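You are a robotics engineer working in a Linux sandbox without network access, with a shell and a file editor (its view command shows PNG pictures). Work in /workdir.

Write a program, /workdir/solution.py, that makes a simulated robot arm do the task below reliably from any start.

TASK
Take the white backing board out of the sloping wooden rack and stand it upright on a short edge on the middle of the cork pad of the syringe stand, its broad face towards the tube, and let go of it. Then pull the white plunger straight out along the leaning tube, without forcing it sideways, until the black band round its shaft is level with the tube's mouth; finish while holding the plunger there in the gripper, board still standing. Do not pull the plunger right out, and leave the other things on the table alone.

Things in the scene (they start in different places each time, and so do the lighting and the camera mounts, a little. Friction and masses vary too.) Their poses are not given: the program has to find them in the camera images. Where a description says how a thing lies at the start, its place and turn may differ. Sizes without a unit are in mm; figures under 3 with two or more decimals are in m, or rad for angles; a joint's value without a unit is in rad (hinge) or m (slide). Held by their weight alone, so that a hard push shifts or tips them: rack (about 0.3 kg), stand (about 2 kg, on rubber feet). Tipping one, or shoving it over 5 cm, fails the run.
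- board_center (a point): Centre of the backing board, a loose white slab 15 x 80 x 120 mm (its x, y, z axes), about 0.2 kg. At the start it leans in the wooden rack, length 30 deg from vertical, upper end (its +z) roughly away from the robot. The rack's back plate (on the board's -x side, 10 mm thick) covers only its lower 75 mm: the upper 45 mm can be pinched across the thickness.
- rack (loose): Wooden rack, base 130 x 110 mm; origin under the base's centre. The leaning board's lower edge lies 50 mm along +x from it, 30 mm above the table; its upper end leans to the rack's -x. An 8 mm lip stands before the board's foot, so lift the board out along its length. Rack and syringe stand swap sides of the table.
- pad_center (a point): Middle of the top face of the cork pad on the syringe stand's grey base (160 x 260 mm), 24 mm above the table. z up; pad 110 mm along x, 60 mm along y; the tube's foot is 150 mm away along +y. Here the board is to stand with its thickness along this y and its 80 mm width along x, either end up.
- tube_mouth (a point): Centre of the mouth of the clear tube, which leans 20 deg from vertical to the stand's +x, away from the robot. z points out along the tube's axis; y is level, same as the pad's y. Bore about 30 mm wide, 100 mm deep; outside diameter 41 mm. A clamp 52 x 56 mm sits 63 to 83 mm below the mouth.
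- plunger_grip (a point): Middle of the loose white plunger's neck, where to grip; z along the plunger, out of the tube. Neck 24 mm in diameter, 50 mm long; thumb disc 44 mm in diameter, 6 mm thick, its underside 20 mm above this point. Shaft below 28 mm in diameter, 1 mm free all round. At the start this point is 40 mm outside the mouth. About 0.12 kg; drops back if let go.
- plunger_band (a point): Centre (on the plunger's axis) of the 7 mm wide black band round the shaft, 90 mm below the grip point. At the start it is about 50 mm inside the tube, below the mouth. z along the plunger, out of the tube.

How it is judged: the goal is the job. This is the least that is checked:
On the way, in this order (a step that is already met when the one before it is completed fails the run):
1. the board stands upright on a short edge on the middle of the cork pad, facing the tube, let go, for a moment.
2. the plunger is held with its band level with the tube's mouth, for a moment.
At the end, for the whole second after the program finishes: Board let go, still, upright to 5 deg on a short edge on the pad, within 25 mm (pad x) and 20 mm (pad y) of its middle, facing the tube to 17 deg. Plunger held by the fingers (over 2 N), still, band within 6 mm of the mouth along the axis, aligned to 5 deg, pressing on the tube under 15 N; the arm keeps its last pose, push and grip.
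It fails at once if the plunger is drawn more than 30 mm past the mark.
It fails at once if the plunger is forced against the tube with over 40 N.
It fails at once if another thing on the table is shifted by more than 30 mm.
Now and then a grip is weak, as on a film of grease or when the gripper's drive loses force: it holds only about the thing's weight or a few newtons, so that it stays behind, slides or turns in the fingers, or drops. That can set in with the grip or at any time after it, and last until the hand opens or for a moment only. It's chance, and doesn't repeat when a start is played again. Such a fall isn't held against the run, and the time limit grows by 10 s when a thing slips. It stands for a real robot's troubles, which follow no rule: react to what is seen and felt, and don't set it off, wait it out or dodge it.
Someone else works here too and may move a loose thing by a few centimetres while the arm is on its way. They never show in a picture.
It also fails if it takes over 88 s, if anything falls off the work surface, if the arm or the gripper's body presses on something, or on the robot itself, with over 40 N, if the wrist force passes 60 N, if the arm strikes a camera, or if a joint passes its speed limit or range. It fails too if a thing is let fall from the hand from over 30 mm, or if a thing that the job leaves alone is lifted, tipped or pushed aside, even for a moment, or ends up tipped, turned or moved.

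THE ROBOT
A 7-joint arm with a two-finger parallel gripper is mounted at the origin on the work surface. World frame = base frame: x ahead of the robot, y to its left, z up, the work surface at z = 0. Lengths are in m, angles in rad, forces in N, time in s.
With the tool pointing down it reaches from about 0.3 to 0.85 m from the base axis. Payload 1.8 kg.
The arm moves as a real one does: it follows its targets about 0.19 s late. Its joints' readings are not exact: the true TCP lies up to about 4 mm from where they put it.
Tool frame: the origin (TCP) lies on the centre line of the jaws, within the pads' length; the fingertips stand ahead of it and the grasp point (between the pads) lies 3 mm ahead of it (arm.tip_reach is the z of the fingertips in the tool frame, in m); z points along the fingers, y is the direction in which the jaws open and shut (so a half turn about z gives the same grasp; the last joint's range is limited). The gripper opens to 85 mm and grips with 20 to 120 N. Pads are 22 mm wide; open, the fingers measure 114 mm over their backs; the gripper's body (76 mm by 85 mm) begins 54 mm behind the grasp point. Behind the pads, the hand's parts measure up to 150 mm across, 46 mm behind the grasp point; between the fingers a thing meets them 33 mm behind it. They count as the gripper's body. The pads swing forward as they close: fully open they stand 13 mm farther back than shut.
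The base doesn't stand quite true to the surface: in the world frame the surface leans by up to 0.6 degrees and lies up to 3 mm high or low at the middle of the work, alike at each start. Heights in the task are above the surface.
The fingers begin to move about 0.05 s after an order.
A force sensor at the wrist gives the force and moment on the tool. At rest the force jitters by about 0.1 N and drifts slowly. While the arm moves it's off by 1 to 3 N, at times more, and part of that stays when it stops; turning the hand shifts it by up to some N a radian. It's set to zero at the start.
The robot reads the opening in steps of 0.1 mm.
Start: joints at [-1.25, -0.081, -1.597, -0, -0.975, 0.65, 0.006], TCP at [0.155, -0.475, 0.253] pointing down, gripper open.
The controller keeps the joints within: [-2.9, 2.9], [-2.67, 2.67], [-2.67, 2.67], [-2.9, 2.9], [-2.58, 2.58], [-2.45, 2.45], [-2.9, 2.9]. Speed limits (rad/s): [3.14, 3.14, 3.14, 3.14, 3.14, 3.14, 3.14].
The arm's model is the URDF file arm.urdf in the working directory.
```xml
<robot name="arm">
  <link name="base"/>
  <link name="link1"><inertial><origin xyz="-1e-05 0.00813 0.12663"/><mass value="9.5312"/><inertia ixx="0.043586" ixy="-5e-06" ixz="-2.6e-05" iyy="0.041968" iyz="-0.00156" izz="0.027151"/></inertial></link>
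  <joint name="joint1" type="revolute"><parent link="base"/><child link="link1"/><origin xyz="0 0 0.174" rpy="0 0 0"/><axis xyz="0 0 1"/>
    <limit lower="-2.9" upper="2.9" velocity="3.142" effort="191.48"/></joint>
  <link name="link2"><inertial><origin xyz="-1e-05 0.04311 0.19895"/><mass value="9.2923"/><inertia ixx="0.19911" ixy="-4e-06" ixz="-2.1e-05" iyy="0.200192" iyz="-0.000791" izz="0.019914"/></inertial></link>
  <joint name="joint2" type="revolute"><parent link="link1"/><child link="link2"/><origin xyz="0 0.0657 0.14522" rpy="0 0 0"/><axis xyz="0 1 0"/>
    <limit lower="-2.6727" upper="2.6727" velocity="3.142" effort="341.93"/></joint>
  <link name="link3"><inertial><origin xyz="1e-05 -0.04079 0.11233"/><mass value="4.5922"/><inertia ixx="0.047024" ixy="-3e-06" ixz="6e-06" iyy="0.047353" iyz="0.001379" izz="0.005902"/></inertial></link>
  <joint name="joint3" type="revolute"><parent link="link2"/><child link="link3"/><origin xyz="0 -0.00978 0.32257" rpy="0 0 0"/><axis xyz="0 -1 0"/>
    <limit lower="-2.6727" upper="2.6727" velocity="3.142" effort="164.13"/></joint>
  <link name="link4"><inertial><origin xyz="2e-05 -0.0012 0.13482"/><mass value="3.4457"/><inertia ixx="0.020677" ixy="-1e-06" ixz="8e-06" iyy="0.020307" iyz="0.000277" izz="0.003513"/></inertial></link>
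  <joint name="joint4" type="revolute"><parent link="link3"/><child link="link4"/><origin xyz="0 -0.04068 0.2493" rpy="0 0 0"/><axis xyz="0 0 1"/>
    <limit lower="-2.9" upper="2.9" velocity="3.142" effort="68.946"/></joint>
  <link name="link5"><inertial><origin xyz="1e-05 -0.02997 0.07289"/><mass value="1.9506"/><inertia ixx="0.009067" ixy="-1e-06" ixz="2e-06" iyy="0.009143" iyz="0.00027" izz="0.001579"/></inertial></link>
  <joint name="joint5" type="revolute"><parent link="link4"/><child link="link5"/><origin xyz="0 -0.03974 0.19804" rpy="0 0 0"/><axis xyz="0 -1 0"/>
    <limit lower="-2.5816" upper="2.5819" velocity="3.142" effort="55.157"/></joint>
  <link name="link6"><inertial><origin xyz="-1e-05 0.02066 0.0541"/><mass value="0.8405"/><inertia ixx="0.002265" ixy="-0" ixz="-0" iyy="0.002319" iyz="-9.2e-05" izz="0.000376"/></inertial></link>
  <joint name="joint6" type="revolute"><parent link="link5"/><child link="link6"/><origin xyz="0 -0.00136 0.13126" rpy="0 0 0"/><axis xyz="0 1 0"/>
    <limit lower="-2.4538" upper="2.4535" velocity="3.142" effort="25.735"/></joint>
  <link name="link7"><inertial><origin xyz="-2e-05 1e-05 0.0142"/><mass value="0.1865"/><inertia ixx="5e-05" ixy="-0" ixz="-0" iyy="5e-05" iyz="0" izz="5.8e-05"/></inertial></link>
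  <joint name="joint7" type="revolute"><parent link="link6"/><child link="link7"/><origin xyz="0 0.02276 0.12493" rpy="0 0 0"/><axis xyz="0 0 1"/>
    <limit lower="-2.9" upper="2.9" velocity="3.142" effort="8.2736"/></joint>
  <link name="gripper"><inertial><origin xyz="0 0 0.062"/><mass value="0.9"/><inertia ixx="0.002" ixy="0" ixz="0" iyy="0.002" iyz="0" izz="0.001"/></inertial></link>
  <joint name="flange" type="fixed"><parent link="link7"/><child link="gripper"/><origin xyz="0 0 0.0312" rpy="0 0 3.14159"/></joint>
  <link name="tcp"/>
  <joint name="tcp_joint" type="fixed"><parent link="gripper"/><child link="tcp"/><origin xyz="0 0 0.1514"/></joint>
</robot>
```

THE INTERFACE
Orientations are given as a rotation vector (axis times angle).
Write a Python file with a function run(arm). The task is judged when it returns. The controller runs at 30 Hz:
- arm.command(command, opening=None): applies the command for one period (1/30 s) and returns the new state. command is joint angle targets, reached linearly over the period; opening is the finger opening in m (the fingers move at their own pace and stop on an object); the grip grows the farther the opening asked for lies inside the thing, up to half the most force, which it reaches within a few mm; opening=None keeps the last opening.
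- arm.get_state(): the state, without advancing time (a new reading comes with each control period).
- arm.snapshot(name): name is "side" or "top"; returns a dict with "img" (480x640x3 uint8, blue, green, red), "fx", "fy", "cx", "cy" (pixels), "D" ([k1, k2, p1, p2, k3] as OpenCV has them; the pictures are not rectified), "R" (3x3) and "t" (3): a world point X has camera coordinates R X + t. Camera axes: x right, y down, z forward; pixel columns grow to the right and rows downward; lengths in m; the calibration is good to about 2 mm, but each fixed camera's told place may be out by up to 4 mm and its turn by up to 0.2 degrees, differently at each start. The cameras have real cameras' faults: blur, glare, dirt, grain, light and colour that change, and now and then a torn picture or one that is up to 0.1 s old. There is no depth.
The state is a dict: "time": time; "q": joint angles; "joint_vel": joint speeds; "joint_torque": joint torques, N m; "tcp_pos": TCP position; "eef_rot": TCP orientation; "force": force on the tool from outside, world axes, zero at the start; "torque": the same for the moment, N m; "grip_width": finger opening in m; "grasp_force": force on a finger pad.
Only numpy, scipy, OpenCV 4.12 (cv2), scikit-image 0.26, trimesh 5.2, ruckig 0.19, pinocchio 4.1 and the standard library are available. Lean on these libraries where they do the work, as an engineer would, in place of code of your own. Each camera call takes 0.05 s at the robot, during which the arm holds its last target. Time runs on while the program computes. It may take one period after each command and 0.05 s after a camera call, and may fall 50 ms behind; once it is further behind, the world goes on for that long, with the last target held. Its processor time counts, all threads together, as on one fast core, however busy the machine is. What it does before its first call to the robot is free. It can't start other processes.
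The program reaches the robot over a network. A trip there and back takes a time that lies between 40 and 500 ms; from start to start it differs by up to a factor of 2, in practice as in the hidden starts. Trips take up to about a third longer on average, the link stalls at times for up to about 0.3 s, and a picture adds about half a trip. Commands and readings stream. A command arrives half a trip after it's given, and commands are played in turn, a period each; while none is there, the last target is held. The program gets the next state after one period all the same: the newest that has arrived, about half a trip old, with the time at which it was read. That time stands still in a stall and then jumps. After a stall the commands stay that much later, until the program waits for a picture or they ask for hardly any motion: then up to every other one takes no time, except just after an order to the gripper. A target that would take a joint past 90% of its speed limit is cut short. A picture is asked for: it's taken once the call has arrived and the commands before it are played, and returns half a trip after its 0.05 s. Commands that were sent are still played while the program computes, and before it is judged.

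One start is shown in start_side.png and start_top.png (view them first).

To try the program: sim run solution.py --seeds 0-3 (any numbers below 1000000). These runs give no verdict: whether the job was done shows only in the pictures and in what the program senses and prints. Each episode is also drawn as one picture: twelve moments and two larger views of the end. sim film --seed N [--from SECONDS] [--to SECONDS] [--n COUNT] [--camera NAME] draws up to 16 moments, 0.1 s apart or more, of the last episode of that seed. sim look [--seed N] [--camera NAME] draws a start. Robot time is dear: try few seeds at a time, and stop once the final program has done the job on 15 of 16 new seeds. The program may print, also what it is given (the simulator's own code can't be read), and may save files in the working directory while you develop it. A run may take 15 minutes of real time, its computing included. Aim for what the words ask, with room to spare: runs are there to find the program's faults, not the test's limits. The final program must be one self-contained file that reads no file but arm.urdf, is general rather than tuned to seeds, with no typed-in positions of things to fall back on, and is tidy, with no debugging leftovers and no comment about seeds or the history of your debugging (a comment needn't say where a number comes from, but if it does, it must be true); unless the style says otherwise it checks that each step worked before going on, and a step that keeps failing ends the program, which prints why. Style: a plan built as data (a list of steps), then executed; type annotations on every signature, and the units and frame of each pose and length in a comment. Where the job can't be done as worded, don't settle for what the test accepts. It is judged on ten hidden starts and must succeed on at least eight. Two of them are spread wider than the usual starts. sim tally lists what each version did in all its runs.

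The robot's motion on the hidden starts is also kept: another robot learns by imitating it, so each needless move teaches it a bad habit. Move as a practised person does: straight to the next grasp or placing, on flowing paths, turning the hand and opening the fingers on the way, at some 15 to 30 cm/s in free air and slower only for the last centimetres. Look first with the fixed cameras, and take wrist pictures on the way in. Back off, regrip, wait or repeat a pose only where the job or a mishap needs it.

View /workdir/start_side.png

View /workdir/start_top.png

```bash
cd /workdir; ls -la; sim --help; cat arm.urdf | head -50; nproc; python -V
```

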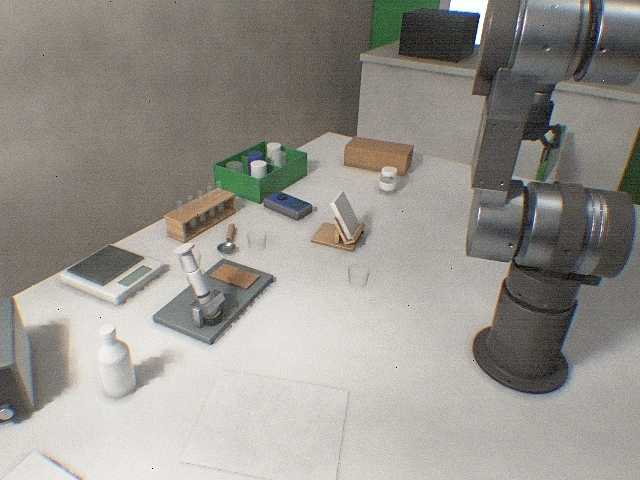

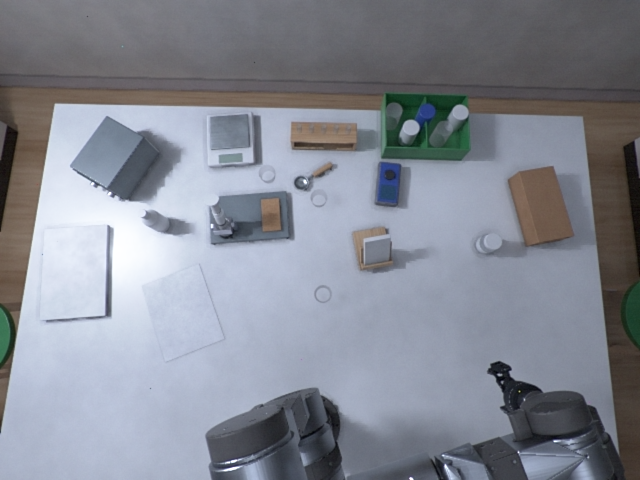

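```text
total 924
drwxr-xr-x  3 agent agent   4096 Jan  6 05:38 .
drwxr-xr-x 23 root  root    4096 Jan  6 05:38 ..
-rw-r--r--  1 agent agent   3495 Jan  1  1970 arm.urdf
drwxr-xr-x  2 agent agent   4096 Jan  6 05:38 pics
-rw-r--r--  1 agent agent 596603 Jan  1  1970 start_side.png
-rw-r--r--  1 agent agent 329962 Jan  1  1970 start_top.png
usage: sim [-h] {run,look,film,tally} ...

positional arguments:
  {run,look,film,tally}

options:
  -h, --help            show this help message and exit
<robot name="arm">
  <link name="base"/>
  <link name="link1"><inertial><origin xyz="-1e-05 0.00813 0.12663"/><mass value="9.5312"/><inertia ixx="0.043586" ixy="-5e-06" ixz="-2.6e-05" iyy="0.041968" iyz="-0.00156" izz="0.027151"/></inertial></link>
  <joint name="joint1" type="revolute"><parent link="base"/><child link="link1"/><origin xyz="0 0 0.174" rpy="0 0 0"/><axis xyz="0 0 1"/>
    <limit lower="-2.9" upper="2.9" velocity="3.142" effort="191.48"/></joint>
  <link name="link2"><inertial><origin xyz="-1e-05 0.04311 0.19895"/><mass value="9.2923"/><inertia ixx="0.19911" ixy="-4e-06" ixz="-2.1e-05" iyy="0.200192" iyz="-0.000791" izz="0.019914"/></inertial></link>
  <joint name="joint2" type="revolute"><parent link="link1"/><child link="link2"/><origin xyz="0 0.0657 0.14522" rpy="0 0 0"/><axis xyz="0 1 0"/>
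    <limit lower="-2.6727" upper="2.6727" velocity="3.142" effort="341.93"/></joint>
  <link name="link3"><inertial><origin xyz="1e-05 -0.04079 0.11233"/><mass value="4.5922"/><inertia ixx="0.047024" ixy="-3e-06" ixz="6e-06" iyy="0.047353" iyz="0.001379" izz="0.005902"/></inertial></link>
  <joint name="joint3" type="revolute"><parent link="link2"/><child link="link3"/><origin xyz="0 -0.00978 0.32257" rpy="0 0 0"/><axis xyz="0 -1 0"/>
    <limit lower="-2.6727" upper="2.6727" velocity="3.142" effort="164.13"/></joint>
  <link name="link4"><inertial><origin xyz="2e-05 -0.0012 0.13482"/><mass value="3.4457"/><inertia ixx="0.020677" ixy="-1e-06" ixz="8e-06" iyy="0.020307" iyz="0.000277" izz="0.003513"/></inertial></link>
  <joint name="joint4" type="revolute"><parent link="link3"/><child link="link4"/><origin xyz="0 -0.04068 0.2493" rpy="0 0 0"/><axis xyz="0 0 1"/>
    <limit lower="-2.9" upper="2.9" velocity="3.142" effort="68.946"/></joint>
  <link name="link5"><inertial><origin xyz="1e-05 -0.02997 0.07289"/><mass value="1.9506"/><inertia ixx="0.009067" ixy="-1e-06" ixz="2e-06" iyy="0.009143" iyz="0.00027" izz="0.001579"/></inertial></link>
  <joint name="joint5" type="revolute"><parent link="link4"/><child link="link5"/><origin xyz="0 -0.03974 0.19804" rpy="0 0 0"/><axis xyz="0 -1 0"/>
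    <limit lower="-2.5816" upper="2.5819" velocity="3.142" effort="55.157"/></joint>
  <link name="link6"><inertial><origin xyz="-1e-05 0.02066 0.0541"/><mass value="0.8405"/><inertia ixx="0.002265" ixy="-0" ixz="-0" iyy="0.002319" iyz="-9.2e-05" izz="0.000376"/></inertial></link>
  <joint name="joint6" type="revolute"><parent link="link5"/><child link="link6"/><origin xyz="0 -0.00136 0.13126" rpy="0 0 0"/><axis xyz="0 1 0"/>
    <limit lower="-2.4538" upper="2.4535" velocity="3.142" effort="25.735"/></joint>
  <link name="link7"><inertial><origin xyz="-2e-05 1e-05 0.0142"/><mass value="0.1865"/><inertia ixx="5e-05" ixy="-0" ixz="-0" iyy="5e-05" iyz="0" izz="5.8e-05"/></inertial></link>
  <joint name="joint7" type="revolute"><parent link="link6"/><child link="link7"/><origin xyz="0 0.02276 0.12493" rpy="0 0 0"/><axis xyz="0 0 1"/>
    <limit lower="-2.9" upper="2.9" velocity="3.142" effort="8.2736"/></joint>
  <link name="gripper"><inertial><origin xyz="0 0 0.062"/><mass value="0.9"/><inertia ixx="0.002" ixy="0" ixz="0" iyy="0.002" iyz="0" izz="0.001"/></inertial></link>
  <joint name="flange" type="fixed"><parent link="link7"/><child link="gripper"/><origin xyz="0 0 0.0312" rpy="0 0 3.14159"/></joint>
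  <link name="tcp"/>
  <joint name="tcp_joint" type="fixed"><parent link="gripper"/><child link="tcp"/><origin xyz="0 0 0.1514"/></joint>
</robot>4
Python 3.13.15
```

```bash
cd /workdir; for c in run look film tally; do sim $c --help; done; ls pics; sim look --seed 1; sim tally
```

```text
usage: sim run [-h] [--seeds SEEDS] [--film] program

positional arguments:
  program

options:
  -h, --help     show this help message and exit
  --seeds SEEDS
  --film
usage: sim look [-h] [--seed SEED] [--camera CAMERA]

options:
  -h, --help       show this help message and exit
  --seed SEED
  --camera CAMERA
usage: sim film [-h] [--seed SEED] [--from START] [--to STOP] [--n N]
                [--camera CAMERA]

options:
  -h, --help       show this help message and exit
  --seed SEED
  --from START
  --to STOP
  --n N
  --camera CAMERA
usage: sim tally [-h] [program]

positional arguments:
  program

options:
  -h, --help  show this help message and exit
picture: /workdir/pics/look_1.png
no runs yet
```

View /workdir/pics/look_1.png

```bash
cd /workdir; python -c "
import cv2
print(cv2.imread('pics/look_1.png').shape)
a=cv2.imread('start_side.png');b=cv2.imread('start_top.png')
A=cv2.resize(a[170:360,140:390],None,fx=5,fy=5,interpolation=cv2.INTER_CUBIC)
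B=cv2.resize(b[170:290,180:430],None,fx=5,fy=5,interpolation=cv2.INTER_CUBIC)
cv2.imwrite('/tmp/z.png',cv2.vconcat([A,B]))"
```

View /tmp/z.png

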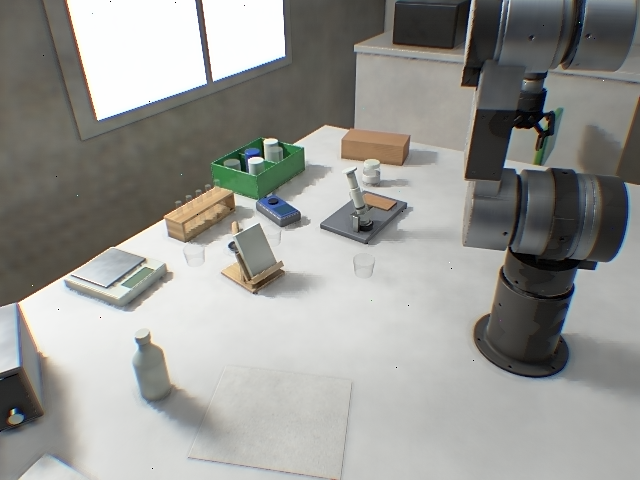

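```text
(480, 640, 3)
```

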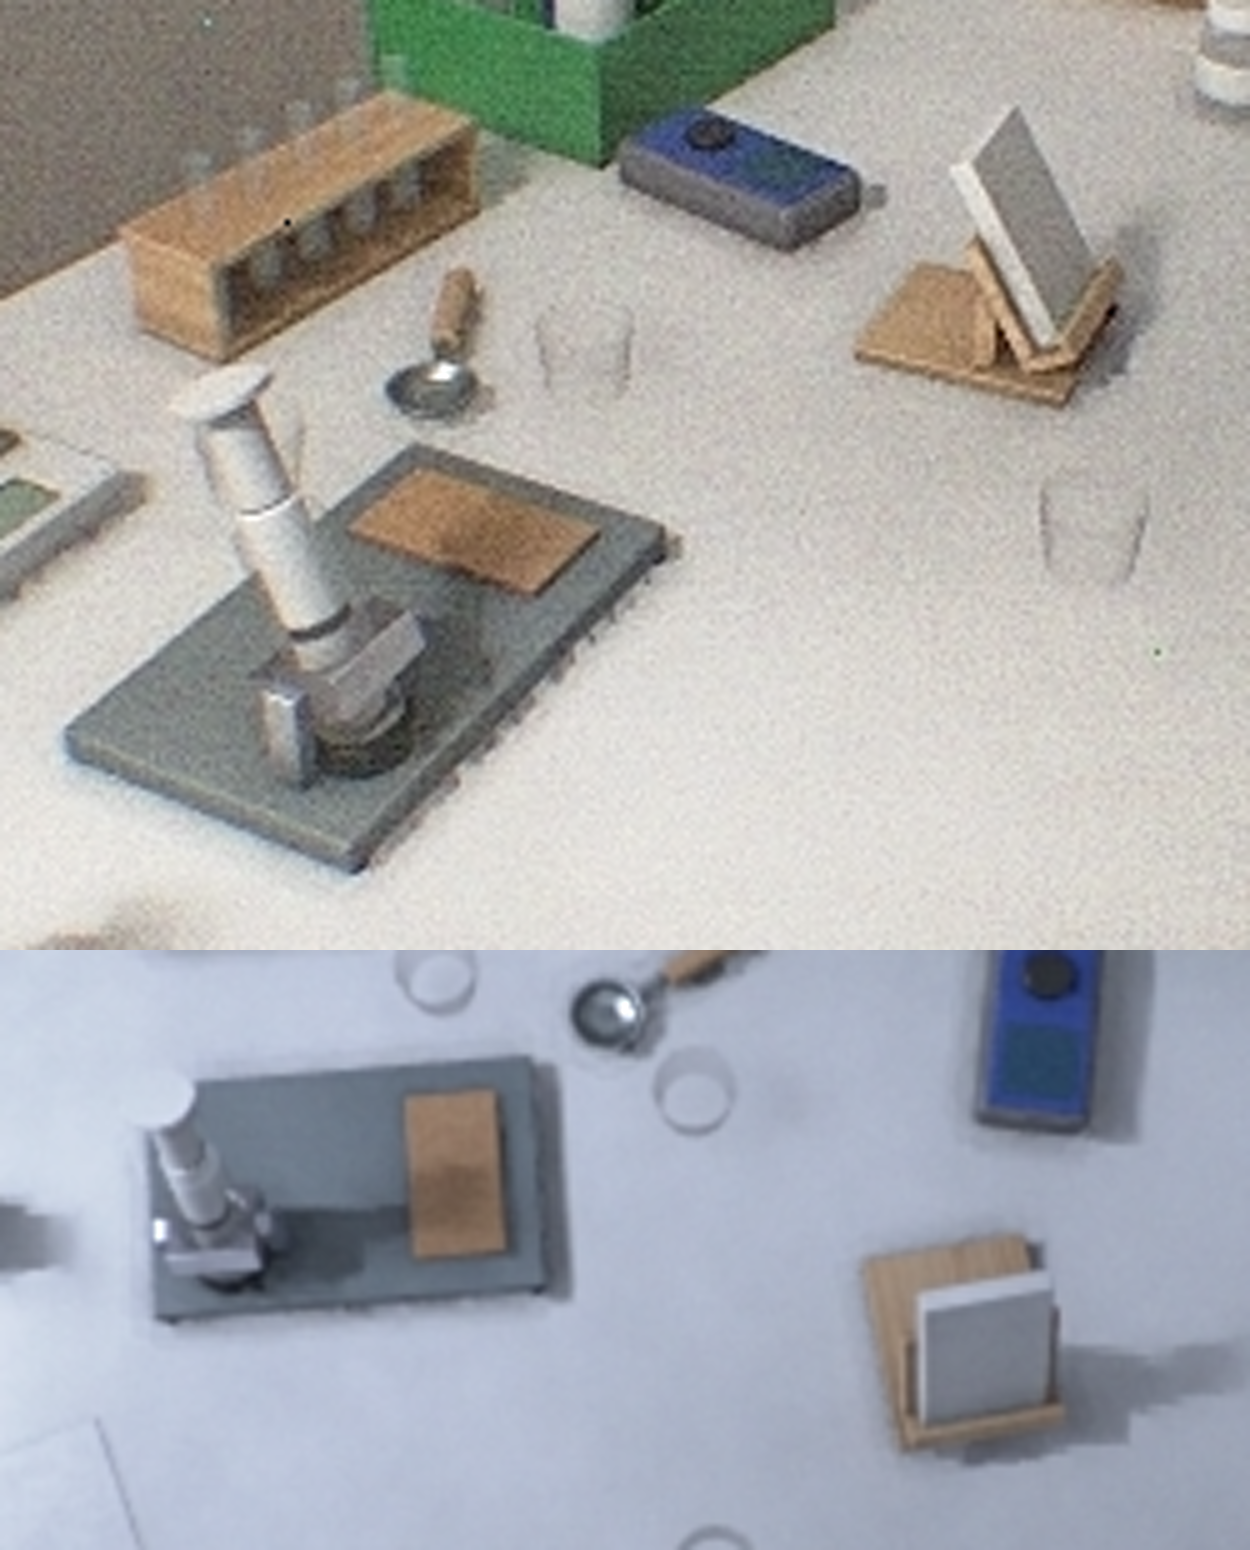

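```bash
cd /workdir; mkdir -p data; cat > capture.py <<'E'
import pickle,time,glob
import numpy as np
def run(arm):
    out={'side':[],'top':[]}
    s=arm.get_state(); print(s, arm.tip_reach, [a for a in dir(arm) if not a.startswith('_')])
    for i in range(3):
        for n in ('side','top'):
            out[n].append(arm.snapshot(n)); print(round(arm.get_state()['time'],3),end=' ')
    n=len(glob.glob('data/cap_*.pkl'))
    name='data/cap_%d.pkl'%time.time_ns()
    pickle.dump(out,open(name,'wb')); print(name)
    for n in out: print({k:v for k,v in out[n][0].items() if k!='img'})
E
time sim run capture.py --seeds 0-1; ls data pics
```

```text
seed 0: ran (2.85 s)
  peaks (forces smoothed over 0.04 s; joint_speed as a share of its limit): {'wrist_N': 0.92, 'joint_speed': 0.01}
  printed:
    {'time': 0.0, 'q': array([-1.24979667e+00, -7.58721029e-02, -1.60902276e+00,  1.32567708e-03,
           -9.77371519e-01,  6.50520456e-01,  6.20235684e-03]), 'joint_vel': array([-0.00133382,  0.01943065, -0.03317211,  0.00466828, -0.01118864,
            0.00850387,  0.00011184]), 'joint_torque': array([-1.39722079e-01, -3.32274100e+01,  3.70243736e+01, -1.76777925e+00,
            2.23338844e+00, -2.42679778e-02,  3.84606578e-03]), 'tcp_pos': array([ 0.1534577 , -0.46960591,  0.24422382]), 'eef_rot': array([-2.53213811,  1.83835072,  0.0235288 ]), 'force': array([0., 0., 0.]), 'torque': array([-0.00238163, -0.00154053, -0.00358236]), 'grasp_force': 0.0, 'grip_width': 0.085422} 0.022 ['IKError', 'command', 'get_state', 'snapshot', 'tip_reach']
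    0.175 0.45 0.7 0.95 1.208 1.492 data/cap_1799213962908787995.pkl
    {'fx': 485.0, 'fy': 485.0, 'cx': 310.5, 'cy': 219.0, 'D': array([ 0.16, -0.22,  0.  ,  0.  ,  0.  ]), 'R': array([[-0.82943352, -0.55849406,  0.01115466],
           [-0.29382534,  0.41921023, -0.8590282 ],
           [ 0.475086  , -0.7157843 , -0.51180672]]), 't': array([0.42388788, 0.28313814, 1.03057871])}
    {'fx': 390.7, 'fy': 390.15, 'cx': 324.14, 'cy': 242.49, 'D': array([-0.05513,  0.06234, -0.00062,  0.00087, -0.02063]), 'R': array([[-0.00587862, -0.99996594, -0.00579347],
           [-0.98385894,  0.00681993, -0.17881576],
           [ 0.17884918,  0.00464877, -0.98386552]]), 't': array([-0.04886025,  0.55841577,  1.16189642])}
seed 1: ran (2.7 s)
  peaks (forces smoothed over 0.04 s; joint_speed as a share of its limit): {'wrist_N': 0.92, 'joint_speed': 0.01}
  printed:
    {'time': 0.0, 'q': array([-1.24979533e+00, -7.58708805e-02, -1.60902462e+00,  1.32434944e-03,
           -9.77371143e-01,  6.50523984e-01,  6.19972050e-03]), 'joint_vel': array([-0.00122233,  0.0197138 , -0.03171743,  0.00532788, -0.01109294,
            0.00792512,  0.00033028]), 'joint_torque': array([-1.39163177e-01, -3.32232513e+01,  3.70263728e+01, -1.76282871e+00,
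            2.23709301e+00, -2.26707231e-02,  3.78095081e-03]), 'tcp_pos': array([ 0.15345725, -0.46960421,  0.24422232]), 'eef_rot': array([-2.53213957,  1.83834423,  0.0235379 ]), 'force': array([0., 0., 0.]), 'torque': array([ 0.0035351 , -0.00808816,  0.00239296]), 'grasp_force': 0.0, 'grip_width': 0.085422} 0.022 ['IKError', 'command', 'get_state', 'snapshot', 'tip_reach']
    0.158 0.425 0.625 0.867 1.083 1.317 data/cap_1799213961630169131.pkl
    {'fx': 485.0, 'fy': 485.0, 'cx': 310.5, 'cy': 219.0, 'D': array([ 0.16, -0.22,  0.  ,  0.  ,  0.  ]), 'R': array([[-0.84229485, -0.53851023, -0.02336907],
           [-0.26295783,  0.44837044, -0.85429335],
           [ 0.47052371, -0.71342181, -0.51926559]]), 't': array([0.44022701, 0.26186462, 1.05195752])}
    {'fx': 390.7, 'fy': 390.15, 'cx': 324.14, 'cy': 242.49, 'D': array([-0.05513,  0.06234, -0.00062,  0.00087, -0.02063]), 'R': array([[-0.01991197, -0.99974233, -0.01089925],
           [-0.98217245,  0.02159785, -0.18673727],
           [ 0.18692455,  0.00698664, -0.98234943]]), 't': array([-0.02812307,  0.55783396,  1.18246448])}
2 run
data:
cap_1799213961630169131.pkl
cap_1799213962908787995.pkl

pics:
look_1.png

real	0m6.663s
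user	0m0.021s
sys	0m0.009s
```

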